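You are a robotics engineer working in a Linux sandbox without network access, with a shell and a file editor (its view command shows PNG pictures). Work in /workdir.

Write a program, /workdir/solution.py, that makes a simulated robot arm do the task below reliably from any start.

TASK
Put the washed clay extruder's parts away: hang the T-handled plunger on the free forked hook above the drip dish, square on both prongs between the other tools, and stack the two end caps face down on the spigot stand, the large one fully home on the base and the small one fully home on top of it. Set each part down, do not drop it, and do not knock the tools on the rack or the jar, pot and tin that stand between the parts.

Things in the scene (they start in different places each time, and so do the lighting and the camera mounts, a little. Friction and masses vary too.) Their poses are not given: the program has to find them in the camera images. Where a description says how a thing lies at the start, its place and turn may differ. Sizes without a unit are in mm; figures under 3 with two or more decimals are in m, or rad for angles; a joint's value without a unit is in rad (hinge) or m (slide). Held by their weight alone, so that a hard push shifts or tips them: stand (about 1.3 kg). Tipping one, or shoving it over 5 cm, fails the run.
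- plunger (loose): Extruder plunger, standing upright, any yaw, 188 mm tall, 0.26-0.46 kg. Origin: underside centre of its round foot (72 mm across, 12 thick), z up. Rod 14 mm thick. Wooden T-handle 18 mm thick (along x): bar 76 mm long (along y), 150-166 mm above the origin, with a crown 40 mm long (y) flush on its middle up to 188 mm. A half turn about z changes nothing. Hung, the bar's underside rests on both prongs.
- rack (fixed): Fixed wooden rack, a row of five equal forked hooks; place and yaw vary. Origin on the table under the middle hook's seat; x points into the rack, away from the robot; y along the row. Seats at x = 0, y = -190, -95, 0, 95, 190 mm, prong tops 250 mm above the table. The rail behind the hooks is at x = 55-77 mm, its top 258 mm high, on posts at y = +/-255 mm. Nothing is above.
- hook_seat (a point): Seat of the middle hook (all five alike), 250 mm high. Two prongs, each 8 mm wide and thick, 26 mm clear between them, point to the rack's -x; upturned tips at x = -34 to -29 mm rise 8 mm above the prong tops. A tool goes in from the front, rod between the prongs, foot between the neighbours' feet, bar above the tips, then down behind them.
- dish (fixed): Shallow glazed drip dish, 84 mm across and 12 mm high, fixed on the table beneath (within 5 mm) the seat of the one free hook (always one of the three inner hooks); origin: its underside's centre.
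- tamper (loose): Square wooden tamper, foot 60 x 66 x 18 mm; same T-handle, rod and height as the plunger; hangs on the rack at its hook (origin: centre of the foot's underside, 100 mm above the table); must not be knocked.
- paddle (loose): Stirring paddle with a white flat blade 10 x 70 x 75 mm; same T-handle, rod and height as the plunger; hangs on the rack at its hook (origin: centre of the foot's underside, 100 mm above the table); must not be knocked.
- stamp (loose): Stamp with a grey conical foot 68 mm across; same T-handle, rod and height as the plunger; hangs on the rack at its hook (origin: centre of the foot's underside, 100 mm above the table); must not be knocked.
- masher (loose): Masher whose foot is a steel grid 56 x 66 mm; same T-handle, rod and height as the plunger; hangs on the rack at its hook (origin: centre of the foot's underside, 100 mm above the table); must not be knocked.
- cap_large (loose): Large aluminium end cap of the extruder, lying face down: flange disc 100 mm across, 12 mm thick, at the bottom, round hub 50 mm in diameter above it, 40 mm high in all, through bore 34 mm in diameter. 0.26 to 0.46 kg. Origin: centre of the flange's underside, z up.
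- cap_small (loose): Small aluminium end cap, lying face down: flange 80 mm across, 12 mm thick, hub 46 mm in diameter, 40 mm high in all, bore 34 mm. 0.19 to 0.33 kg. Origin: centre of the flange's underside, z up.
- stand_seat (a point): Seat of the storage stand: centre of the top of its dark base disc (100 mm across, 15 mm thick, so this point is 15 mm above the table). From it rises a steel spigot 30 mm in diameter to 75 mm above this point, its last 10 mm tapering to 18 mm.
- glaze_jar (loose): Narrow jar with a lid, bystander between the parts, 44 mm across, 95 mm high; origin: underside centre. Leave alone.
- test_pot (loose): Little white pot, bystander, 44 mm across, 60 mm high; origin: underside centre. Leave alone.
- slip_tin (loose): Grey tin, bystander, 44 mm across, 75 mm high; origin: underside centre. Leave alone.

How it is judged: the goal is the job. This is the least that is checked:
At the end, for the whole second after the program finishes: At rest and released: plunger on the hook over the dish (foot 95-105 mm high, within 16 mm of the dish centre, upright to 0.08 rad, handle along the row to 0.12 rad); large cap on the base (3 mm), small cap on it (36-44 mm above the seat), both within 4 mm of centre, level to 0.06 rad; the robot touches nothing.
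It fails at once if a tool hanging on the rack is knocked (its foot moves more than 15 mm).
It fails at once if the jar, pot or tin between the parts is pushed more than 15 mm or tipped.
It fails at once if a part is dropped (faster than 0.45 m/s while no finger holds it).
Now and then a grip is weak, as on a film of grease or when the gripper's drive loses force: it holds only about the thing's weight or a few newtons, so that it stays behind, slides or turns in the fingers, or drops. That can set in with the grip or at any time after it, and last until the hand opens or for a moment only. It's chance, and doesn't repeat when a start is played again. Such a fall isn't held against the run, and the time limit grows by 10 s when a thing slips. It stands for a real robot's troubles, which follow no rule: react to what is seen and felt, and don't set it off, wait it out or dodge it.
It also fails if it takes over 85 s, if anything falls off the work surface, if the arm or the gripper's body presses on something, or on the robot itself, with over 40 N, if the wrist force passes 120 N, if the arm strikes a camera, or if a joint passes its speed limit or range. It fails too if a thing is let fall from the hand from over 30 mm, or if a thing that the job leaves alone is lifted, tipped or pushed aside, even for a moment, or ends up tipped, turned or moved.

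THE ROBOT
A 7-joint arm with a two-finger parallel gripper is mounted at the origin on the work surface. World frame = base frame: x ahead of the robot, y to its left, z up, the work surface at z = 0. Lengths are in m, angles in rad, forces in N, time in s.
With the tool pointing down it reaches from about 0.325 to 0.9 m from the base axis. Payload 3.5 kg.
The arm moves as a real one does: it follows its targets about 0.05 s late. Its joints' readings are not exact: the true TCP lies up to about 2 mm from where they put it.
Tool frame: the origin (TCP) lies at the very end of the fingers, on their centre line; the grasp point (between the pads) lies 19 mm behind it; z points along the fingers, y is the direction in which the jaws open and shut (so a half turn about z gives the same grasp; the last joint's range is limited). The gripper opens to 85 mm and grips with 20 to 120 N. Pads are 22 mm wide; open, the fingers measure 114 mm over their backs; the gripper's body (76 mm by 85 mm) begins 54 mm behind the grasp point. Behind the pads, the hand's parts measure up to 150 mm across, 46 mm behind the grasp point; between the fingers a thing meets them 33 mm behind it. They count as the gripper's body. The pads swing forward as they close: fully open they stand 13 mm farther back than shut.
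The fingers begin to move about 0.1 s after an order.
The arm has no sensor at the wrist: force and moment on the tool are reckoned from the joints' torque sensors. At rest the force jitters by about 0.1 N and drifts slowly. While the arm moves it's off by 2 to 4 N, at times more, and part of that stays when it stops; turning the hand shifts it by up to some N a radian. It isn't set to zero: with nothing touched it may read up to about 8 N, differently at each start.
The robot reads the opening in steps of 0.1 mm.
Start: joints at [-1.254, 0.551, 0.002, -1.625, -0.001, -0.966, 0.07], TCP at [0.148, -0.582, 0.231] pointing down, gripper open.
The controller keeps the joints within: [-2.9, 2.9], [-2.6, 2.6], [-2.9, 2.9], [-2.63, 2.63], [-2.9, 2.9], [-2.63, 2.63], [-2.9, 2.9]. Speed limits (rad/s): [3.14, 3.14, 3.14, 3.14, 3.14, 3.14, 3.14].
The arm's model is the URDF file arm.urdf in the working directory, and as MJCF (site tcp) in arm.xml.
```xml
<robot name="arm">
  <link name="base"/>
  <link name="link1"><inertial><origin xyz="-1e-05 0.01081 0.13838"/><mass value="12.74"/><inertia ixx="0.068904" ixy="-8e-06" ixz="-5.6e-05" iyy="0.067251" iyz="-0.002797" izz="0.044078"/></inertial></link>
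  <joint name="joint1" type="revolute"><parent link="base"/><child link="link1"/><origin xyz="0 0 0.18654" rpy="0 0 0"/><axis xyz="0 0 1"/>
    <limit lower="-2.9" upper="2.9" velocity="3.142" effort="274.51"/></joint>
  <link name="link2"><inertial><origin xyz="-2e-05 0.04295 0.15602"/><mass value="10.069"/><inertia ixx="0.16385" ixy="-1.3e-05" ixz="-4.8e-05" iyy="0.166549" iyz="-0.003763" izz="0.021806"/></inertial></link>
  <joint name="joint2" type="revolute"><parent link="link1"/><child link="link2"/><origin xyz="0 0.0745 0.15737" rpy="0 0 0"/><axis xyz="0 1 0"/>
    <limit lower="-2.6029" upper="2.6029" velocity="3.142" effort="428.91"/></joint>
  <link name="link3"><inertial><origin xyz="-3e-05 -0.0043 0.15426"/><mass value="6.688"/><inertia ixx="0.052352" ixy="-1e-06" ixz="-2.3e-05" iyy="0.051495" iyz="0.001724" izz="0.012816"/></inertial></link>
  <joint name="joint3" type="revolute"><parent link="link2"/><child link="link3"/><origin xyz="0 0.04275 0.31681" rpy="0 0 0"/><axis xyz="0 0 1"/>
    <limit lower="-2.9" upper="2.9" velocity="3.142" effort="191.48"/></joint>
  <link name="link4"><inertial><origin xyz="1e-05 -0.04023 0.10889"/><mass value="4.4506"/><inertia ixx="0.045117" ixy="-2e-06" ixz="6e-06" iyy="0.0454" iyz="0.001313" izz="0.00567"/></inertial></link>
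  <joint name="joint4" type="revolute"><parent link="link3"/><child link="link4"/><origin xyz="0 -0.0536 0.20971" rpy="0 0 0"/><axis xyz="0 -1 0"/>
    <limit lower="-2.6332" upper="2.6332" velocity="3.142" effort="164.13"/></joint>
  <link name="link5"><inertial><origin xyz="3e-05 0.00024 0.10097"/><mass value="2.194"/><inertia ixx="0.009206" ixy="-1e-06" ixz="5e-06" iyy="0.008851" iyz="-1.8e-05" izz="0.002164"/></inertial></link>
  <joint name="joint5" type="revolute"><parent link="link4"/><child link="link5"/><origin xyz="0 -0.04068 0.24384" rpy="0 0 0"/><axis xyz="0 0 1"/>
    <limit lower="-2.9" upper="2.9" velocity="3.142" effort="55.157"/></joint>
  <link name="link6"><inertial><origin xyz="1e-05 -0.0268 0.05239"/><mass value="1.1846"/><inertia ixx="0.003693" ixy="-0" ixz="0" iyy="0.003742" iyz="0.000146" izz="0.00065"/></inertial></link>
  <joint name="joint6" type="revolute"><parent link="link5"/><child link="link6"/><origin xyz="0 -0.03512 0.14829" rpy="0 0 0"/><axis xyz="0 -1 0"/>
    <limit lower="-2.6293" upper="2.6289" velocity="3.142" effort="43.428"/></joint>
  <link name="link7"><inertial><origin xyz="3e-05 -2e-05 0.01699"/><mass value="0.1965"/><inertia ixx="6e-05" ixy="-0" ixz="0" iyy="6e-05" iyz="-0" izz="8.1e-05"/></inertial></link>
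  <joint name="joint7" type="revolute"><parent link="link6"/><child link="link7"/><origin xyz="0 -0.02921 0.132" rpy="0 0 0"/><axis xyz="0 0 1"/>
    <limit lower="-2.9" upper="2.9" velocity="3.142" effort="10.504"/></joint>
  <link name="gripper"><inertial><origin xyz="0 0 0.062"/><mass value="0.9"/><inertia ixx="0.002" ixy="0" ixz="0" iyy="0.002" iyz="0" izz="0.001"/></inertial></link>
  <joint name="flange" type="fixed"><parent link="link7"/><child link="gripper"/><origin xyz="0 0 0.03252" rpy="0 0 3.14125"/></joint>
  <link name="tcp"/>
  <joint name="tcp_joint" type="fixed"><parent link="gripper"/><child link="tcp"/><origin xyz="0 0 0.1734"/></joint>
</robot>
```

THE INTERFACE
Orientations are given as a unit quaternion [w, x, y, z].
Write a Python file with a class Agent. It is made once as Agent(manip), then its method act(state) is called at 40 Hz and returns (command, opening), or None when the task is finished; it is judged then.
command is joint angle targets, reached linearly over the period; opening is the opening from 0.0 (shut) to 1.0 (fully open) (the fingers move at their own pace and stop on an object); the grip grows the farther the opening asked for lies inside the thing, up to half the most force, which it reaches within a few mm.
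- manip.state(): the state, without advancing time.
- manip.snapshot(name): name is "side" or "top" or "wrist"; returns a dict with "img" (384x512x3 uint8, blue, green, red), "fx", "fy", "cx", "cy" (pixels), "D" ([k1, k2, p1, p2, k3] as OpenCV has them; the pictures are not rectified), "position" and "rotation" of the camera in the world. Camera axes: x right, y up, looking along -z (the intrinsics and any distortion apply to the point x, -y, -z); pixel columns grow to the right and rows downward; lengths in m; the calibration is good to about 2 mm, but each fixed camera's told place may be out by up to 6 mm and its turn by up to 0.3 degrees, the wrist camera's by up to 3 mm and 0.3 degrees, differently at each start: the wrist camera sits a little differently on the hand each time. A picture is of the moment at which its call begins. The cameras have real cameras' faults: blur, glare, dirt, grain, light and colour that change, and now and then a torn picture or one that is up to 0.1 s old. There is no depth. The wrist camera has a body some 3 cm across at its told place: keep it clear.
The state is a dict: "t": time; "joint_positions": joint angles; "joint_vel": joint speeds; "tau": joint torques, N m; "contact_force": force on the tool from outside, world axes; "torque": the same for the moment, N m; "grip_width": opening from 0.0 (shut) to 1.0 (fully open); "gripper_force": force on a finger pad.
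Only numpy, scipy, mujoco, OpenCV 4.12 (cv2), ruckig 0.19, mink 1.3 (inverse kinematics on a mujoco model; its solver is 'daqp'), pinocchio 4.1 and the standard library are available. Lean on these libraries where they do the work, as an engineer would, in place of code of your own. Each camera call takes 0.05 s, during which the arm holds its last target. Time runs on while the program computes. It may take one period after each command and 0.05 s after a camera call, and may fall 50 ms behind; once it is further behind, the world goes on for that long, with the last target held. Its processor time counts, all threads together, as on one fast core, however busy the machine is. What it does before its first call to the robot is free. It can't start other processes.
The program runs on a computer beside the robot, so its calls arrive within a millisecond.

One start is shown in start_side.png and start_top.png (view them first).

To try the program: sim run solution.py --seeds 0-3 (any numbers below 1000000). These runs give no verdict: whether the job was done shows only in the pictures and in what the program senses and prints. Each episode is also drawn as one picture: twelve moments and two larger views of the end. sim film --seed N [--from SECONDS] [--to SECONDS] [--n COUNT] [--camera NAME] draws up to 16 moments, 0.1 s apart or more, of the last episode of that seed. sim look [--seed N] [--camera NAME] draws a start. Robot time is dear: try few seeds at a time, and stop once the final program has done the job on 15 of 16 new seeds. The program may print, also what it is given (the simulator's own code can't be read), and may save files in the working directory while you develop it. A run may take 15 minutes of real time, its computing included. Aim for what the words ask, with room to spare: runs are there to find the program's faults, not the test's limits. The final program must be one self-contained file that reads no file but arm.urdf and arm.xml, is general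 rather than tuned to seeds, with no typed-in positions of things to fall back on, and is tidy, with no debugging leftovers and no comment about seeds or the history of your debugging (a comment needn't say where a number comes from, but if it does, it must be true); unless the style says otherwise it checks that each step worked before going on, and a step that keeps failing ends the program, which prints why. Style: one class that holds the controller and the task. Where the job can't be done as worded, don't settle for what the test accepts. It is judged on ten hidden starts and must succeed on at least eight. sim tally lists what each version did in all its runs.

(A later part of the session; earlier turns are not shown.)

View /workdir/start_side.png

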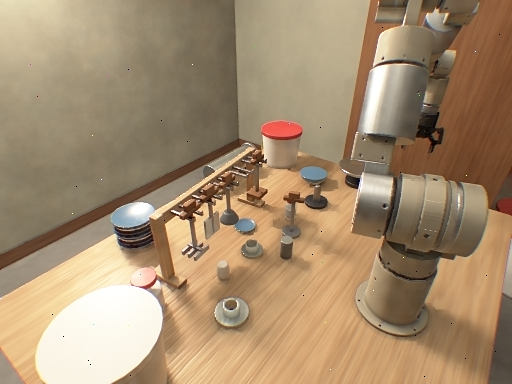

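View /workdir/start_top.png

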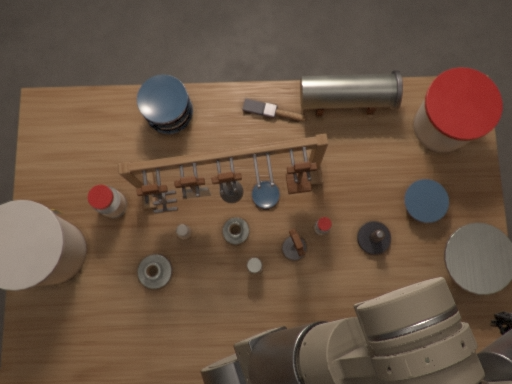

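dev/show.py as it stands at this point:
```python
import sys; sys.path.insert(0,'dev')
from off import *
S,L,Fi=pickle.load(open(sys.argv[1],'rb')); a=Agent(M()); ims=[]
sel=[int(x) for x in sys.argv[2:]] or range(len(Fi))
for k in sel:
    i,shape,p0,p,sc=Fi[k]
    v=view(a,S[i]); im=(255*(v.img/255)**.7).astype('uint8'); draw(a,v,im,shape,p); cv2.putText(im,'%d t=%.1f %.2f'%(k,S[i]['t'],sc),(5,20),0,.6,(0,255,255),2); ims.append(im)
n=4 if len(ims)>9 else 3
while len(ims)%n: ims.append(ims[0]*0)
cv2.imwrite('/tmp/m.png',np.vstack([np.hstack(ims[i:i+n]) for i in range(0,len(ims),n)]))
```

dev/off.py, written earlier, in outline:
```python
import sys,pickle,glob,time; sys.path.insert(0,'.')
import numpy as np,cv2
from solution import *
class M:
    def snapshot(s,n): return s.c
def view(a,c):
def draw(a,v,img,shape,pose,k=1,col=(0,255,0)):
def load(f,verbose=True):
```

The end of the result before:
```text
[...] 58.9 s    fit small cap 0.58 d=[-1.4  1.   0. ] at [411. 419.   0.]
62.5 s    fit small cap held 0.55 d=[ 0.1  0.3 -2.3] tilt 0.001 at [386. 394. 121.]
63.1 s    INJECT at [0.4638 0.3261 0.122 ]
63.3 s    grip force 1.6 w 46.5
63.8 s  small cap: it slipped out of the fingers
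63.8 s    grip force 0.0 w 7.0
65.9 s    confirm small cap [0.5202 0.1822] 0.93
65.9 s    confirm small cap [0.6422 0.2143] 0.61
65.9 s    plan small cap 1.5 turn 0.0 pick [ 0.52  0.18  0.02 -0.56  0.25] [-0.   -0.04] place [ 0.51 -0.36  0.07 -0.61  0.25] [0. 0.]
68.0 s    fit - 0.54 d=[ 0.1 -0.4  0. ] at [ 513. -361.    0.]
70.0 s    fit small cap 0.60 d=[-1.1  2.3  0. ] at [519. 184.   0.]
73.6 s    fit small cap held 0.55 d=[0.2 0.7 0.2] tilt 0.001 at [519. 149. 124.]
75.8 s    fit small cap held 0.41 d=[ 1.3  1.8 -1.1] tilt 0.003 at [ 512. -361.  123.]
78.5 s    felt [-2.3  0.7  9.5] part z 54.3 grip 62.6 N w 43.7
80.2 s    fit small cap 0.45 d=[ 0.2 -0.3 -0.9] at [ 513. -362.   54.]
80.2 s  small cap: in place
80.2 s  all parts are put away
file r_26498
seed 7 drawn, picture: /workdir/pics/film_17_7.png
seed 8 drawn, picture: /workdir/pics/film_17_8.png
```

```bash
cd /workdir; python3 dev/show.py data/r_26498.pkl 1 7 8 9 10 11 15 16 27; sed -n 1,100p solution.py
```

View /tmp/m.png

```bash
cd /workdir; sed -n '/^class Agent/,/- vision/p' solution.py
```

```text
"""Put the clay extruder's parts away: plunger on the free hook, both caps on the spigot.

Things are found by matching their edges in the pictures. Each destination is measured with the
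wrist camera from the orientation in which the part will be set down, and the part is measured in
the fingers with the same camera, so the camera's mounting error largely cancels.

A hand pose is (x, y, z, yaw, pitch) of the TCP: yaw is the heading of the camera's side of the
hand, and pitch leans the hand about the jaw axis, away from that heading. The poses of things are
4x4 matrices. Units are m, rad, N and s.
"""
from itertools import product
from types import SimpleNamespace as Record

import cv2
import mink
import mujoco
import numpy as np
import ruckig
from scipy import interpolate, ndimage
from scipy.spatial.transform import Rotation

DT = 0.025
STROKE = 0.085
SEAT_Z, SPIGOT_TOP, TAPER = 0.015, 0.090, 0.010
HOOK_PITCH, HOOK_Z, HUNG_Z = 0.095, 0.250, 0.100
CARRY_Z = 0.124  # underside of a carried part: above the jar, the spigot and the hook tips
LOOK_Z = 0.335  # height of the fingertips when looking down on the hooks
MARGIN = 0.030  # clearance below which a plan is penalised
FAST, CAREFUL, FEEL, CREEP = 0.45, 0.16, 0.04, 0.012
JOINT_SPEED = np.array([1.3, 1.3, 1.3, 1.5, 1.5, 1.5, 1.9])
BUMP, TOUCH = 25.0, 8.0  # force changes that mean a collision, and an intended contact
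SLIDE, TWIST = 0.007, 0.15  # a part that has moved this much in the fingers is gripped anew
MAX_SHIFT = 0.040  # farthest the stand is moved when the caps would brush a hanging tool
SEEN = 0.25  # least edge score of a good fit
BEVEL = 0.0007  # how far inside its nominal size a rounded edge appears
ATTEMPTS = 6

# Cylinders are (radius, bottom, top); boxes are (centre, half sizes); bores are (radius, height);
# a face is (radius, height, colour) of a circle on an upward surface.
HANDLE = [((0, 0, 0.158), (0.0080, 0.0370, 0.0070)), ((0, 0, 0.169), (0.0084, 0.0190, 0.0181))]
STAND = [(0.050, 0, SEAT_Z), (0.015, SEAT_Z, SPIGOT_TOP - TAPER), (0.009, 0.089, SPIGOT_TOP)]
PRONGS = [box for y in (-0.017, 0.017) for box in (
    ((0.0105, y, HOOK_Z - 0.004), (0.0445, 0.004, 0.004)),
    ((-0.0315, y, HOOK_Z + 0.004), (0.0025, 0.004, 0.004)))]
SHAPES = {
    "dish": dict(cylinders=[(0.042, 0.011, 0.012)], face=(0.030, 0.008, "blue")),
    "stand": dict(cylinders=STAND, face=(0.040, SEAT_Z, "dark")),
    "large cap": dict(cylinders=[(0.050, 0, 0.012), (0.025, 0.012, 0.040)],
                      bores=[(0.017, 0.040)], face=(0.042, 0.012, "grey")),
    "small cap": dict(cylinders=[(0.040, 0, 0.012), (0.023, 0.012, 0.040)],
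                      bores=[(0.017, 0.040)], face=(0.034, 0.012, "grey")),
    "plunger": dict(cylinders=[(0.036, 0, 0.012), (0.007, 0.012, 0.150)], boxes=HANDLE,
                    face=(0.026, 0.012, "grey")),
    "jar": dict(cylinders=[(0.022, 0, 0.078), (0.020, 0.078, 0.095)], face=(0.012, 0.095, "red")),
    "tin": dict(cylinders=[(0.022, 0, 0.075)], face=(0.014, 0.075, "grey")),
    "pot": dict(cylinders=[(0.022, 0, 0.045), (0.019, 0.045, 0.060)], face=(0.014, 0.060, "grey")),
}
CUBE_EDGES = np.array([[np.roll((end, a, b), axis) for end in (-1, 1)]
                       for axis, a, b in product(range(3), (-1, 1), (-1, 1))])
STACKED = dict(cylinders=[(0.050, 0, 0.027), (0.025, 0.027, 0.055)] + STAND[1:])

# A grasp is (part's yaw in the hand, width, height on the part, depth in the fingers, cost).
# The large cap is held shallow because the spigot rises through it between the fingers.
GRASPS = {
    "plunger": [(np.pi / 2, 0.018, 0.177, 0.015, 0.0), (0.0, 0.040, 0.180, 0.010, 0.6)],
    "large cap": [(0.0, 0.050, 0.033, 0.009, 0.0)],
    "small cap": [(0.0, 0.046, 0.030, 0.012, 0.0)],
    "stand": [(0.0, 0.030, 0.065, 0.019, 0.0)],
}
PITCHES = (0.0, 0.25, 0.5, 0.7)
EXITS = np.array([(0, 0)] + [(r * np.cos(a), r * np.sin(a))
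                             for r in (0.035, 0.07) for a in np.arange(8) * np.pi / 4])
JAW_ROOM = 0.026  # how much wider than a part the jaws open
SUPPORTS = {"plunger": ("hook",), "large cap": ("stand",), "small cap": ("stand", "large cap")}
REST_Z = {"plunger": HUNG_Z, "large cap": SEAT_Z, "small cap": SEAT_Z + 0.040}


def wrap(angle):
    return (angle + np.pi) % (2 * np.pi) - np.pi


def transforms(params):
    """Matrices for rows of (x, y, z, yaw, turn about y, turn about x)."""
    params = np.asarray(params, float)
    out = np.zeros(params.shape[:-1] + (4, 4))
    turns = Rotation.from_euler("ZYX", params[..., 3:].reshape(-1, 3)).as_matrix()
    out[..., :3, :3] = turns.reshape(params.shape[:-1] + (3, 3))
    out[..., :3, 3] = params[..., :3]
    out[..., 3, 3] = 1
    return out


def upright(x, y, z=0.0, yaw=0.0):
    return transforms([x, y, z, yaw, 0, 0])


def tool_frames(poses):
    poses = np.asarray(poses)
    roll = np.full(poses.shape[:-1] + (1,), np.pi)
    return transforms(np.concatenate([poses * [1, 1, 1, 1, -1], roll], -1))
```

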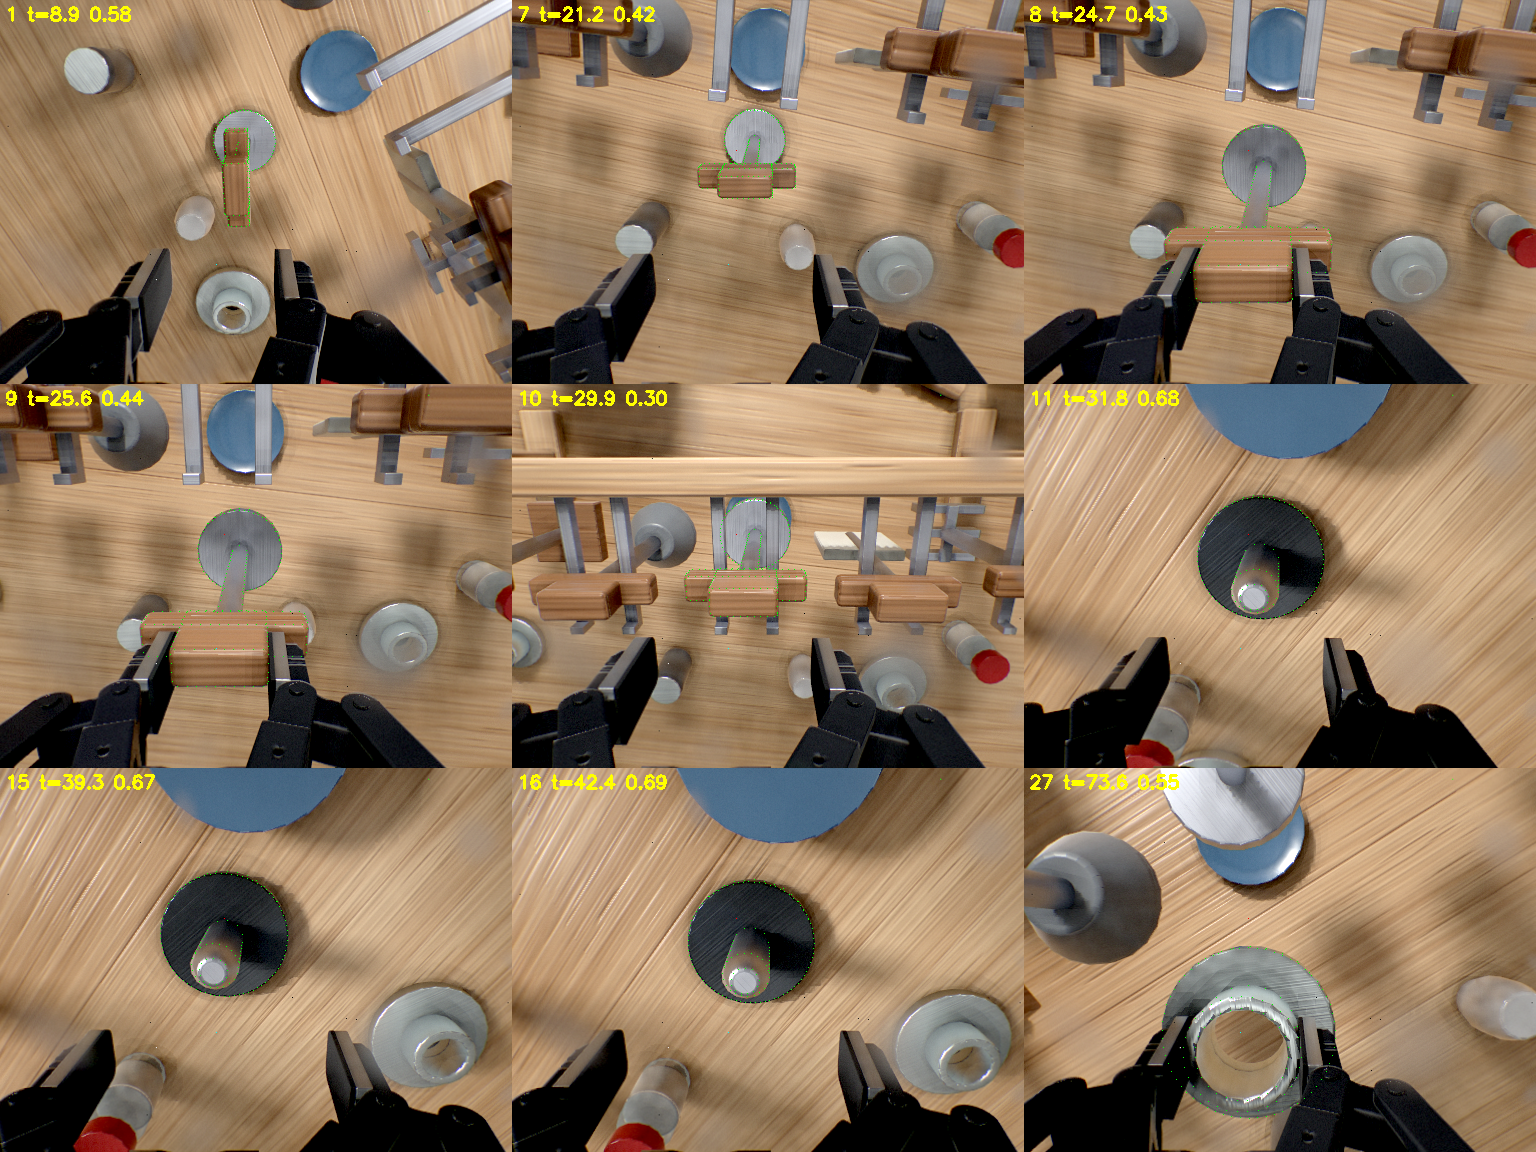

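```text
class Agent:
    """The task is a generator that yields once per control period. A step that goes wrong raises
    RuntimeError; the part is then looked for again and the step repeated, a few times at most."""

    def __init__(self, manip):
        cv2.setNumThreads(1)
        self.manip = manip
        self.rng = np.random.default_rng(0)
        model = mujoco.MjModel.from_xml_path("arm.xml")
        self.solver, self.sensed = mink.Configuration(model), mink.Configuration(model)
        self.tcp_task = mink.FrameTask("tcp", "site", 1.0, 1.0)
        self.posture = mink.PostureTask(model, 0.003)
        self.limits = [mink.ConfigurationLimit(model, min_distance_from_limits=0.05)]
        self.state = self.task = None
        self.joints = self.pose = None  # the targets sent to the arm, and the hand pose they give
        self.free_force = None  # the force last read with the hand in free space
        self.opening = STROKE
        self.things = {}  # name -> pose of everything that stands on the table or is put away
        self.hook = self.free_place = None
        self.clutter = []
        self.seen_from = {}  # destination -> hand orientation from which it was last measured
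        self.held = None
        self.stand_start, self.stand_moved = None, False
        self.way_out = None  # hand poses that lead from where the hand is back to free space

    def act(self, state):
        self.state = state
        if self.task is None:
            self.joints, tcp = np.array(state["joint_positions"]), self.tcp()
            self.pose = np.r_[tcp[:3, 3], yaw_of(tcp), 0.0]
            self.free_force, self.task = self.force(), self.run()
        try:
            next(self.task)
        except StopIteration:
            return None
        return self.joints, self.opening / STROKE

    def report(self, text):
        print(f"{self.state['t']:5.1f} s  {text}")

    # ---------------------------------------------------------------- the task

    def run(self):
        try:
            yield from self.survey()
            yield from self.persist("plunger", self.is_home, self.put_away)
            yield from self.persist("stand", self.has_room, self.shift_stand)
            yield from self.persist("large cap", self.is_home, self.put_away)
            yield from self.persist("small cap", self.is_home, self.put_away)
            self.report("all parts are put away")
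        except RuntimeError as error:
            self.report(f"stopping: {error}")

    def persist(self, name, done, step):
        """Repeat a step on a thing until it is done, finding the thing again after each fault."""
        fault = None
        for _ in range(ATTEMPTS):
            try:
                if fault:
                    yield from self.recover(name)
                if not done(name):
                    yield from step(name)
                if done(name):
                    self.report(f"{name}: in place")
                    return
                fault = "it is not where it belongs"
            except RuntimeError as error:
                fault = str(error)
            self.report(f"{name}: {fault}")
        raise RuntimeError(f"gave up on the {name} after {ATTEMPTS} attempts: {fault}")

    def put_away(self, name):
        plan = self.plan(name)
        yield from self.measure_destination(name, plan)
        yield from self.grasp(name, plan)
        yield from self.retreat()
        yield from self.check_held()
        yield from self.place(name, plan)

    def home(self, name):
        base = self.hook if name == "plunger" else self.things["stand"]
        return np.r_[base[:2, 3], REST_Z[name]]

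    def is_home(self, name):
        pose = self.things[name]
        error = pose[:3, 3] - self.home(name)
        square = name != "plunger" or abs(np.sin(yaw_of(pose) - yaw_of(self.hook))) < 0.1
        return square and np.hypot(*error[:2]) < 0.010 and abs(error[2]) < 0.007

    def rim_room(self, positions):
        """Room round the large cap's rim as it passes over a spigot at each of the positions."""
        rim = ring(0.050, SPIGOT_TOP + 0.018, 32)[:, :3]
        return self.room(apply(shifts(positions), rim), ("stand",)).min(-1)

    def has_room(self, name):
        return self.rim_room(self.things[name][None, :3, 3])[0] > (0.0 if self.stand_moved else 0.004)

    def shift_stand(self, name):
        """Draw the stand out from under the hanging tools, no farther than the caps need."""
        x, y = np.mgrid[-MAX_SHIFT:MAX_SHIFT:17j, -MAX_SHIFT:MAX_SHIFT:17j].reshape(2, -1)
        spots = self.stand_start + np.c_[x, y, 0 * x][np.hypot(x, y) <= MAX_SHIFT]
        floor = self.room(apply(shifts(spots), ring(0.050, 0.010, 32)[:, :3]), (name,)).min(-1)
        room = np.minimum(self.rim_room(spots), floor - 0.004)
        best = np.argmax(np.minimum(room, 0.012) - 0.1 * np.linalg.norm(spots - self.stand_start, axis=1))
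        if room[best] < 0:
            raise RuntimeError("no cap can pass between its spigot and the hanging tools")
        self.report("stand: too close to the hanging tools, drawing it out")
        yield from self.grasp(name, self.plan(name))
        offset = np.r_[spots[best, :2] - self.things[name][:2, 3], 0, 0, 0]
        down, up = self.pose, self.pose + (0, 0, 0.004, 0, 0)
        self.way_out, self.stand_moved = self.way_out + offset, True
        self.things[name] = upright(*spots[best])
        yield from self.move([up, up + offset], FEEL)
        yield from self.feel_down(down[2] - 0.002, CREEP)
        yield from self.release()
        yield from self.measure_stand()

    def measure_destination(self, name, plan):
        key = "hook" if name == "plunger" else "stand"
        look = plan.place.path[-1]
        if name == "plunger":
            look = np.r_[plan.place.path[0, :2], LOOK_Z, look[3:]]
        if np.allclose(self.seen_from.get(key, np.inf), look[3:], atol=0.05):
            return
        yield from self.travel(look)
        if name == "plunger":
            self.hook = yield from self.measure(
                "hook", rack_shape(self.free_place, 1), self.hook, (0.006, 0.006, 0.004, 0.03, 0, 0))
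        else:
            yield from self.measure_stand()
        self.seen_from[key] = look[3:]

    def measure_stand(self):
        shape = STACKED if self.is_home("large cap") else SHAPES["stand"]
        self.things["stand"] = yield from self.measure(
            "stand", shape, self.things["stand"], (0.006, 0.006, 0, 0, 0, 0))

    def grasp(self, name, plan):
        self.opening = plan.width + JAW_ROOM
        yield from self.travel(self.pick_path(name, plan)[-1])
        spread = (0.006, 0.006, 0, 0.12 if name == "plunger" else 0, 0, 0)
        self.things[name] = yield from self.measure(name, SHAPES[name], self.things[name], spread)
        self.way_out = self.pick_path(name, plan)
        yield from self.move(self.way_out[::-1], CAREFUL)
        yield from self.wait(0.1)
        self.opening = 0.0
        yield from self.wait_for_fingers()
        if abs(self.width() - plan.width) > 0.005:
            raise RuntimeError(f"the fingers closed on {self.width() * 1000:.0f} mm")
        self.held = Record(name=name, width=self.width(), in_hand=plan.in_hand, planned=plan.in_hand)

    def check_held(self):
        yield from self.measure_held()
        now, planned = self.held.in_hand, self.held.planned
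        grip = np.linalg.inv(planned) @ (0, 0, -0.01, 1)
        slide = np.linalg.norm((now - planned) @ grip)
        if slide > SLIDE or tilt_of(np.linalg.inv(planned) @ now) > TWIST:
            raise RuntimeError("it has slipped in the fingers")

    def place(self, name, plan):
        yield from self.travel(self.place_path(name, plan, self.held.in_hand)[-1])
        yield from self.check_held()
        self.way_out = self.place_path(name, plan, self.held.in_hand)
        yield from self.move(self.way_out[:0:-1], CAREFUL)
        as_expected = yield from self.set_down(self.way_out[0, 2])
        if not as_expected:
            yield from self.measure_held()
        self.things[name] = self.held_pose()
        if not self.is_home(name):
            self.seen_from.clear()
            raise RuntimeError("it does not go home")
        yield from self.release()
        yield from self.measure_placed(name)

    def measure_placed(self, name):
        """Measure a part that is believed to be home, and the stand, which it may have nudged."""
        if name == "plunger":
            start = upright(*self.home(name), yaw_of(self.hook))
            spread = (0.006, 0.004, 0, 0.05, 0, 0)
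        else:
            start, spread = upright(*self.home(name)), (0.004, 0.004, 0.004, 0, 0, 0)
        self.things[name] = yield from self.measure(name, SHAPES[name], start, spread)
        if name == "large cap":
            yield from self.measure_stand()

    def set_down(self, height):
        """Lower the held part until it rests, giving way where the spigot pushes it aside.
        Returns whether it came to rest with the hand at `height`."""
        for _ in range(10):
            push = yield from self.feel_down(height + 0.006, FEEL)
            if push is None:
                push = yield from self.feel_down(height - 0.006, CREEP)
            if push is None:
                break
            sideways = np.hypot(*push[:2])
            on_taper = abs(self.held_pose()[2, 3] - (SPIGOT_TOP - TAPER / 2)) < TAPER
            if push[2] > sideways and not on_taper:
                return abs(self.pose[2] - height) < 0.005
            aside = 0.001 * push[:2] / max(sideways, 1.0)
            yield from self.move([self.pose + np.r_[aside, 0.002, 0, 0]], FEEL)
        return False

    def release(self):
        self.opening = min(self.held.width + JAW_ROOM, STROKE)
        self.held = None
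        yield from self.wait_for_fingers()
        yield from self.retreat()

    def retreat(self):
        """Back out to free space; an empty hand over the hooks goes straight up."""
        if self.held is None and self.pose[2] > HOOK_Z:
            yield from self.move([np.r_[self.pose[:2], max(self.pose[2], LOOK_Z), self.pose[3:]]], CAREFUL)
        elif self.way_out is not None:
            path = subdivide(self.way_out, 10)
            nearest = np.linalg.norm(path[:, :3] - self.pose[:3], axis=1).argmin()
            yield from self.move(path[min(nearest + 1, len(path) - 1):], CAREFUL)
        self.way_out = None

    def recover(self, name):
        """Get the hand empty and clear, and find the thing again."""
        if self.held and not self.grip_fault() and name != "stand":
            yield from self.park()
        where = self.held_pose() if self.held else self.things[name]
        self.held, self.opening = None, min(max(self.opening, self.width() + JAW_ROOM), STROKE)
        self.seen_from.clear()
        yield from self.wait_for_fingers()
        yield from self.retreat()
        self.things[name] = where
        yield from self.search(name)

    def park(self):
        """Set the held part down on the nearest bare patch of table."""
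        name, in_hand = self.held.name, self.held.in_hand
        if self.way_out is not None:
            yield from self.retreat()
        x, y = np.mgrid[-0.2:0.2:21j, -0.2:0.2:21j].reshape(2, -1)
        paths = np.array([hand_for(in_hand, self.way_up(np.r_[at, 0], EXITS[:1])[0], self.pose[3])
                          for at in self.held_pose()[:2, 3] + np.c_[x, y]])
        bodies = hand_spheres(STROKE), part_spheres(name, in_hand)
        path = paths[np.argmin(self.risk(paths, bodies, (name,)) + 10 * np.hypot(x, y))]
        yield from self.travel(path[-1])
        self.way_out = path
        yield from self.move([path[0] + (0, 0, 0.030, 0, 0)], CAREFUL)
        yield from self.feel_down(path[0, 2] - 0.004, FEEL * 0.75)

    def search(self, name):
        """Find a thing that was let go or lost: at its home if it was near there, else on the table."""
        x, y = self.things[name][:2, 3]
        self.opening = STROKE
        if name != "stand" and np.hypot(*((x, y) - self.home(name)[:2])) < 0.05:
            try:
                yield from self.measure_placed(name)
                if self.is_home(name):
                    return
            except RuntimeError:
                pass
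        self.things[name] = upright(x, y)
        views, bearing = [], np.arctan2(y, x)
        for turn in (0.0, -0.4, 0.4):
            views += yield from self.scan([np.clip(bearing + turn, -0.9, 0.9)])
            pose, score = self.find(name, views)
            if score > 0.55:
                self.things[name] = pose
                return
        raise RuntimeError("it is not to be seen standing on the table")

    # ---------------------------------------------------------------- planning

    def plan(self, name):
        """Choose the grasp, the hand's headings and the ways in and out with the most room."""
        best = None
        for (turn, width, height, depth, cost), pitch in product(GRASPS[name], PITCHES):
            if best and best.cost < cost + pitch:
                continue
            tool = tool_frames([0, 0, height, 0, pitch]) @ upright(0, 0, depth)
            plan = Record(turn=turn, width=width, in_hand=np.linalg.inv(tool) @ upright(0, 0, 0, turn))
            plan.pick = self.access(name, plan, self.things[name],
                                    self.way_up(self.things[name][:3, 3], EXITS), (name,))
            plan.cost = cost + pitch + plan.pick.cost
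            if name != "stand":
                ways = self.way_off(name, EXITS)
                plan.place = self.access(name, plan, self.hook, ways, (name, *SUPPORTS[name]))
                plan.cost += plan.place.cost
            if best is None or plan.cost < best.cost:
                best = plan
        return best

    def access(self, name, plan, frame, ways, ignore):
        """The best of the part's ways, and the heading for it; `frame` fixes the plunger's yaw."""
        bearing = np.arctan2(ways[0, 0, 1], ways[0, 0, 0])
        yaws = np.linspace(-2.4, 2.4, 17)
        if name == "plunger":
            yaws = wrap(yaw_of(frame) - plan.turn - bearing + np.array([0, np.pi]))
        bodies = [hand_spheres(plan.width + JAW_ROOM)]
        if name != "stand":
            bodies.append(part_spheres(name, plan.in_hand))
        paths = np.array([hand_for(plan.in_hand, ways, bearing + yaw) for yaw in yaws])
        pitch = paths[0, 0, 0, 4]
        costs = (self.risk(subdivide(paths, 2), bodies, ignore) + (0.05 + pitch / 2) * np.abs(yaws)[:, None]
                 + 2 * np.hypot(*EXITS[:len(ways)].T))
        i, j = np.unravel_index(costs.argmin(), costs.shape)
        return Record(yaw=bearing + yaws[i], exit=EXITS[j], path=paths[i, j], cost=costs[i, j])

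    @staticmethod
    def way_up(at, exits):
        """Corners of a part's way from where it stands to carrying height, for each exit."""
        rises = np.maximum((at[2], at[2] + 0.015, 0.075, CARRY_Z), at[2])
        corners = np.zeros((len(exits), 4, 3))
        corners[..., :2] = at[:2] + exits[:, None] * np.array([0, 0, 1, 1])[:, None]
        corners[..., 2] = rises
        return corners

    def way_off(self, name, exits):
        """Corners of a part's way from its home to free space, for each exit."""
        if name == "plunger":
            return apply(self.hook, np.array(
                [(0, 0, HUNG_Z), (0, 0, CARRY_Z), (-0.1, 0, CARRY_Z)]))[None]
        corners = np.tile(self.home(name), (len(exits), 3, 1))
        corners[:, 2, :2] += exits
        corners[:, 1:, 2] = SPIGOT_TOP + 0.010, CARRY_Z
        return corners

    def pick_path(self, name, plan):
        pose, yaw = self.things[name], plan.pick.yaw
        if name == "plunger":
            yaw += wrap(2 * (yaw_of(pose) - plan.turn - yaw)) / 2
        return hand_for(plan.in_hand, self.way_up(pose[:3, 3], plan.pick.exit[None])[0], yaw)

    def place_path(self, name, plan, in_hand):
        yaw = plan.place.yaw
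        if name == "plunger":
            yaw += wrap(2 * (yaw_of(self.hook) - plan.turn - yaw)) / 2
        return hand_for(in_hand, self.way_off(name, plan.place.exit[None])[0], yaw)

    def room(self, points, ignore=()):
        """Distance from points to the nearest obstacle."""
        points = points.astype(np.float32)
        x, y, z = np.moveaxis(apply(np.linalg.inv(self.hook), points), -1, 0)
        row = y + self.free_place * HOOK_PITCH
        place = np.clip(np.round(row / HOOK_PITCH), -2, 2)
        side = row - place * HOOK_PITCH
        tool = np.minimum(box_distance(x, side, z, (0, 0, 0.109), (0.031, 0.034, 0.009)),
                          cylinder_distance(np.sqrt(x * x + side * side), z, 0.035, HUNG_Z, 0.135))
        tool = np.minimum(tool, box_distance(x, side, z, (0, 0, 0.194), (0.009, 0.038, 0.094)))
        prongs = box_distance(x, side, z, (0.011, 0, HOOK_Z), (0.045, 0.021, 0.008))
        distances = [np.where(place == self.free_place, 1.0, tool),
                     np.where((place == self.free_place) & ("hook" in ignore), 1.0, prongs),
                     box_distance(x, row, z, (0.066, 0, 0.247), (0.011, 0.266, 0.011)),
                     box_distance(x, np.abs(row), z, (0.066, 0.255, 0.13), (0.013, 0.013, 0.13)),
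                     box_distance(x, np.abs(row), z, (0.066, 0.255, 0.008), (0.06, 0.02, 0.008))]
        for lid, radius in self.clutter:
            rho = np.hypot(points[..., 0] - float(lid[0]), points[..., 1] - float(lid[1]))
            distances.append(cylinder_distance(rho, z, float(radius), 0, float(lid[2]) + 0.005))
        for name, pose in self.things.items():
            if name not in ignore:
                local = apply(np.linalg.inv(pose), points)
                near = (np.abs(local[..., :2]) < 0.16).all(-1)
                distance = np.ones(near.shape, np.float32)
                distance[near] = shape_distance(SHAPES[name], local[near])
                distances.append(distance)
        return np.min(distances, axis=0)

    def clearance(self, poses, spheres, ignore):
        centres = apply(tool_frames(poses), spheres[:, :3].astype(np.float32))
        return (self.room(centres, ignore) - spheres[:, 3]).min(-1)

    def risk(self, paths, bodies, ignore):
        """Cost of paths (..., poses, 5) for passing close to things or leaving the workspace."""
        cost = 0.0
        for spheres in bodies:
            lack = np.maximum(1 - self.clearance(paths, spheres, ignore) / MARGIN, 0) ** 3
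            cost = cost + 4 * lack.max(-1) + 4 * lack.mean(-1)
        wrist = apply(tool_frames(paths), np.array([(0, 0, -0.338)]))[..., 0, :]
        inside = np.maximum(0.335 - np.hypot(paths[..., 0], paths[..., 1]),
                            0.315 - np.hypot(wrist[..., 0], wrist[..., 1]))
        twist = np.abs(paths[..., 3] - np.arctan2(paths[..., 1], paths[..., 0])) - 2.55
        return cost + 200 * np.maximum(inside, 0).max(-1) + 100 * np.maximum(twist, 0).max(-1)

    def route(self, goal):
        """A smooth curve to `goal` that keeps clear of things and, with a part in the hand,
        passes over bare table where it can, in case the part falls."""
        start, span = self.pose, goal - self.pose
        across = np.array([-span[1], span[0], 0]) / max(np.hypot(*span[:2]), 1e-6)
        bends = np.linspace(-0.27, 0.27, 7)
        lifts = [(0, 0)] if self.held else list(product((0, 0.42), repeat=2))
        controls = np.array([[start[:3], start[:3] + span[:3] / 3 + a * across,
                              goal[:3] - span[:3] / 3 + b * across, goal[:3]]
                             for _ in lifts for a, b in product(bends, bends)])
        floors = np.repeat(lifts, len(bends) ** 2, axis=0)
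        controls[:, 1:3, 2] = np.maximum(controls[:, 1:3, 2], floors)
        s = np.linspace(0, 1, 61)[:, None]
        curves = np.hstack([(1 - s) ** 3, 3 * s * (1 - s) ** 2, 3 * s * s * (1 - s), s ** 3]) @ controls
        angles = start[3:] + span[3:] * s * s * (3 - 2 * s)
        paths = np.concatenate([curves, np.broadcast_to(angles, (len(curves), len(s), 2))], -1)
        costs = 2 * np.linalg.norm(np.diff(curves, axis=1), axis=2).sum(1)
        samples, bodies, ignore = paths[:, ::4], [hand_spheres(STROKE)], ()
        if self.held:
            name, in_hand = self.held.name, self.held.in_hand
            bodies, ignore = [hand_spheres(self.held.width), part_spheres(name, in_hand)], (name,)
            ground = (tool_frames(samples) @ in_hand)[..., :2, 3]
            for other in self.things.keys() - {name, "dish"}:
                reach = SHAPES[name]["cylinders"][0][0] + SHAPES[other]["cylinders"][0][0] + MARGIN
                gap = np.linalg.norm(ground - self.things[other][:2, 3], axis=-1)
                costs += 10 * np.maximum(1 - gap / reach, 0).mean(1)
        return paths[(costs + self.risk(samples, bodies, ignore)).argmin()]

    # ---------------------------------------------------------------- motion

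    def tcp(self):
        self.sensed.update(np.array(self.state["joint_positions"]))
        return self.sensed.get_transform_frame_to_world("tcp", "site").as_matrix()

    def held_pose(self):
        return self.tcp() @ self.held.in_hand

    def width(self):
        return self.state["grip_width"] * STROKE

    def force(self):
        return np.array(self.state["contact_force"])

    def solve(self, pose, joints, relax=0.0):
        """The joint angles nearest `joints` for a hand pose. With `relax`, the arm's spare freedom
        is used to untwist upper arm and forearm by that share."""
        self.solver.update(joints)
        self.tcp_task.set_target(mink.SE3.from_matrix(tool_frames(pose)))
        # Near the wrist's singularity the forearm is kept straight, near the shoulder's the upper arm.
        upper, fore = np.sin(joints[[5, 1]]) ** 2 + 0.02
        self.posture.set_cost(0.003 * (np.array([0, 0, upper, 0, fore, 0, 0]) / np.hypot(upper, fore) + 0.05))
        self.posture.set_target(joints * (1, 1, 1 - relax, 1, 1 - relax, 1, 1))
        for _ in range(3):
            velocity = mink.solve_ik(self.solver, [self.tcp_task, self.posture], DT, "daqp",
                                     limits=self.limits)
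            self.solver.integrate_inplace(velocity, DT)
        if np.linalg.norm(self.tcp_task.compute_error(self.solver)) > 0.005:
            raise RuntimeError("the way there is out of the arm's reach")
        return self.solver.q.copy()

    def wait(self, seconds):
        for _ in range(round(seconds / DT)):
            yield

    def wait_for_fingers(self):
        yield from self.wait(0.25)
        for _ in range(20):
            before = self.width()
            yield from self.wait(0.1)
            if abs(self.width() - before) < 0.0003:
                return

    def grip_fault(self):
        if self.held and self.width() < self.held.width - 0.006:
            return "it slipped out of the fingers"
        return None

    def travel(self, goal):
        if np.abs(goal - self.pose).max() > 0.001:
            yield from self.move(self.route(goal), FAST)

    def move(self, corners, speed):
        """Follow a polyline of hand poses; brake and raise on a collision or a lost part."""
        path, joints, knots = [self.pose], [self.joints], [0.0]
        for corner in corners:
            leg = corner - path[-1]
            length = np.linalg.norm(leg * (1, 1, 1, 0.25, 0.4))
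            count = int(length / 0.015) + 1
            for pose in np.linspace(path[-1], corner, count + 1)[1:]:
                path.append(pose)
                joints.append(self.solve(pose, joints[-1], 16 * length / count))
                knots.append(knots[-1] + max(np.linalg.norm(leg[:3]) / count / speed,
                                             np.max(np.abs(joints[-1] - joints[-2]) / JOINT_SPEED), 1e-6))
        targets = interpolate.make_interp_spline(knots, np.hstack([path, joints]), k=1)
        otg, ask, out = ruckig.Ruckig(1, DT), ruckig.InputParameter(1), ruckig.OutputParameter(1)
        ask.current_position, ask.target_position = [0.0], [knots[-1]]
        ask.max_velocity, ask.max_acceleration, ask.max_jerk = [1.0], [3.5], [20.0]
        baselines, fault, result = [self.force(), self.free_force], None, ruckig.Result.Working
        while result == ruckig.Result.Working:
            result = otg.update(ask, out)
            out.pass_to_input(ask)
            self.pose, self.joints = np.split(targets(min(out.new_position[0], knots[-1])), [5])
            yield
            if fault is None:
                bumped = np.linalg.norm(self.force() - baselines, axis=1).min() > BUMP
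                fault = "the hand ran into something" if bumped else self.grip_fault()
                if fault:
                    ask.control_interface = ruckig.ControlInterface.Velocity
                    ask.max_acceleration, ask.max_jerk = [3 / speed], [60 / speed]
        if fault:
            raise RuntimeError(fault)

    def step_to(self, height):
        self.pose = np.r_[self.pose[:2], height, self.pose[3:]]
        self.joints = self.solve(self.pose, self.joints)

    def feel_down(self, lowest, speed):
        """Lower the hand until it is resisted. Returns the force, or None at height `lowest`."""
        readings = []
        for _ in range(6):
            yield
            readings.append(self.force())
        baseline = np.mean(readings, axis=0)
        while self.pose[2] > lowest:
            self.step_to(self.pose[2] - speed * DT)
            yield
            if self.grip_fault():
                raise RuntimeError(self.grip_fault())
            push = self.force() - baseline
            if push[2] > TOUCH or np.hypot(*push[:2]) > TOUCH:
                self.step_to(self.tcp()[2, 3])
                return push
        return None

    # ---------------------------------------------------------------- vision
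```

```bash
cd /workdir; export OMP_NUM_THREADS=1; cat > /tmp/q.py <<'E'
import sys; sys.path.insert(0,'dev')
from off import *
R={}
for f in sorted(glob.glob('data/r_*.pkl')):
  S,L,Fi=pickle.load(open(f,'rb')); a=Agent(M()); last=None
  for k,(i,shape,p0,p,sc) in enumerate(Fi):
    if i==last or 'face' not in shape: continue
    last=i; v=a.classify(view(a,S[i])); n=[k for k,s in SHAPES.items() if s['face']==shape['face']][0]
    e=visible_edges(shape,apply(np.linalg.inv(p),v.eye)); m,s=a.edge_match(v,v.coarse,e,p[None])
    r,h,mat=shape['face']; pts=ring(r,h,24)[:,:3]
    c=a.sample(v,v.material[mat],p[None],pts)[0]/max(a.sample(v,v.usable,p[None],pts)[0],.01)
    R.setdefault(n,[]).append((sc,m[0]/max(s[0],.5),c,a.sample(v,v.material['dark'],p[None],pts)[0],int(f[7:12]),k))
for n,r in R.items():
    r=np.array(r); print(n,len(r),'median',np.median(r,0)[:4]); print(r[np.argsort(r[:,0])[:6]]); print(' low colour',r[np.argsort(r[:,2])[:4]]); print(' dark',r[np.argsort(-r[:,3])[:3]])
E
python3 /tmp/q.py
cat > /tmp/r.py <<'E'
import sys; sys.path.insert(0,'dev')
from off import *
a,W=load('data/r_22982.pkl'); print(a.hook[:3,3],a.things['plunger'][:3,3],yaw_of(a.things['plunger']))
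import solution
for g in GRASPS['plunger'][:]:
  for p in PITCHES:
    solution.GRASPS=dict(plunger=[g]); solution.PITCHES=(p,); pl=a.plan('plunger')
    print(g[0],p,round(pl.pick.cost,2),round(pl.place.cost,2),pl.pick.path[0],pl.pick.exit,a.clearance(subdivide(pl.pick.path,4),hand_spheres(pl.width+JAW_ROOM),('plunger',)).min())
E
python3 /tmp/r.py
```

```text
plunger 45 median [0.543 0.658 0.75  0.002]
[[    0.138     0.243     0.261     0.    26498.        3.   ]
 [    0.176     0.322     0.398     0.    26498.        4.   ]
 [    0.196     0.321     0.37      0.001 26498.        5.   ]
 [    0.304     0.373     1.        0.    26498.       10.   ]
 [    0.38      0.467     0.286     0.088 24298.        2.   ]
 [    0.42      0.488     0.991     0.    26498.        7.   ]]
 low colour [[    0.543     0.624     0.171     0.198 24298.        4.   ]
 [    0.421     0.493     0.183     0.127 24298.        3.   ]
 [    0.138     0.243     0.261     0.    26498.        3.   ]
 [    0.38      0.467     0.286     0.088 24298.        2.   ]]
 dark [[    0.543     0.624     0.171     0.198 24298.        4.   ]
 [    0.583     0.65      0.722     0.164 23753.        4.   ]
 [    0.421     0.493     0.183     0.127 24298.        3.   ]]
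stand 17 median [0.709 0.865 0.844 0.838]
[[    0.527     0.777     0.806     0.806 27015.        5.   ]
 [    0.623     0.821     0.67      0.67  24446.        5.   ]
 [    0.664     0.849     0.815     0.815 25749.        5.   ]
 [    0.669     0.839     0.909     0.909 24298.        5.   ]
 [    0.673     0.838     0.844     0.844 26498.       15.   ]
 [    0.681     0.866     0.837     0.837 26660.        5.   ]]
 low colour [[    0.623     0.821     0.67      0.67  24446.        5.   ]
 [    0.527     0.777     0.806     0.806 27015.        5.   ]
 [    0.664     0.849     0.815     0.815 25749.        5.   ]
 [    0.684     0.845     0.829     0.829 26498.       11.   ]]
 dark [[    0.75      0.893     0.938     0.938 23303.        7.   ]
 [    0.792     0.923     0.919     0.919 23753.        7.   ]
 [    0.799     0.926     0.916     0.916 23753.        9.   ]]
large cap 44 median [0.571 0.709 0.997 0.005]
[[    0.465     0.643     0.983     0.026 27015.        7.   ]
 [    0.465     0.62      0.981     0.017 23408.        7.   ]
 [    0.472     0.561     0.516     0.874 26498.       14.   ]
 [    0.472     0.653     0.979     0.026 26498.       13.   ]
 [    0.475     0.609     0.979     0.031 24446.        7.   ]
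 [    0.488     0.624     0.996     0.006 24446.        8.   ]]
 low colour [[    0.472     0.561     0.516     0.874 26498.       14.   ]
 [    0.561     0.716     0.909     0.136 25749.        7.   ]
 [    0.559     0.711     0.937     0.078 23303.        9.   ]
 [    0.567     0.698     0.941     0.084 24298.        8.   ]]
 dark [[    0.472     0.561     0.516     0.874 26498.       14.   ]
 [    0.561     0.716     0.909     0.136 25749.        7.   ]
 [    0.669     0.805     0.943     0.114 25749.        6.   ]]
small cap 42 median [0.518 0.683 0.973 0.019]
[[    0.346     0.453     1.        0.    24446.       13.   ]
 [    0.353     0.537     0.94      0.005 27015.       12.   ]
 [    0.406     0.574     1.        0.    24446.       14.   ]
 [    0.41      0.573     1.        0.    23753.       18.   ]
 [    0.412     0.581     0.997     0.006 27015.       14.   ]
 [    0.414     0.516     0.937     0.079 26498.       28.   ]]
 low colour [[    0.572     0.767     0.599     0.247 26487.       12.   ]
 [    0.551     0.684     0.758     0.068 26487.       13.   ]
 [    0.54      0.682     0.804     0.107 25749.       13.   ]
 [    0.482     0.612     0.816     0.07  24298.       12.   ]]
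 dark [[    0.7       0.829     0.819     0.354 23753.       15.   ]
 [    0.572     0.767     0.599     0.247 26487.       12.   ]
 [    0.603     0.736     0.935     0.131 24298.       11.   ]]
data/r_22982.pkl 0.4 1.94 0 -0.116 {'dish': [1.2], 'stand': [1.12], 'large cap': [0.99], 'small cap': [1.03], 'plunger': [0.9], 'jar': [1.15], 'tin': [1.05], 'pot': [0.87]}
[0.614 0.134 0.   ] [ 0.527 -0.011  0.   ] 0.5162346218230306
1.5707963267948966 0.0 14.11 0.12 [ 0.527 -0.011  0.162 -1.055  0.   ] [-0.025 -0.025] -0.01040264143049717
1.5707963267948966 0.25 20.88 0.27 [ 0.529 -0.014  0.162 -1.055  0.25 ] [-0.049 -0.049] -0.016822030007839203
1.5707963267948966 0.5 12.01 0.43 [ 0.531 -0.017  0.164 -1.055  0.5  ] [-0.049 -0.049] -0.008668562568724156
1.5707963267948966 0.7 6.5 0.78 [ 0.532 -0.019  0.166 -1.055  0.7  ] [-0.025  0.025] -0.0010199213251471523
0.0 0.0 18.94 0.32 [ 0.527 -0.011  0.17   0.516  0.   ] [-0.025  0.025] -0.014526476323604584
0.0 0.25 7.96 0.47 [ 0.529 -0.01   0.17   0.516  0.25 ] [-0.025  0.025] -0.0029538173079490665
0.0 0.5 2.41 0.7 [ 0.531 -0.009  0.171  0.516  0.5  ] [-0.025  0.025] 0.008824680760502815
0.0 0.7 0.9 0.83 [ 0.533 -0.008  0.172  0.516  0.7  ] [-0.025  0.025] 0.017249845564365388
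```

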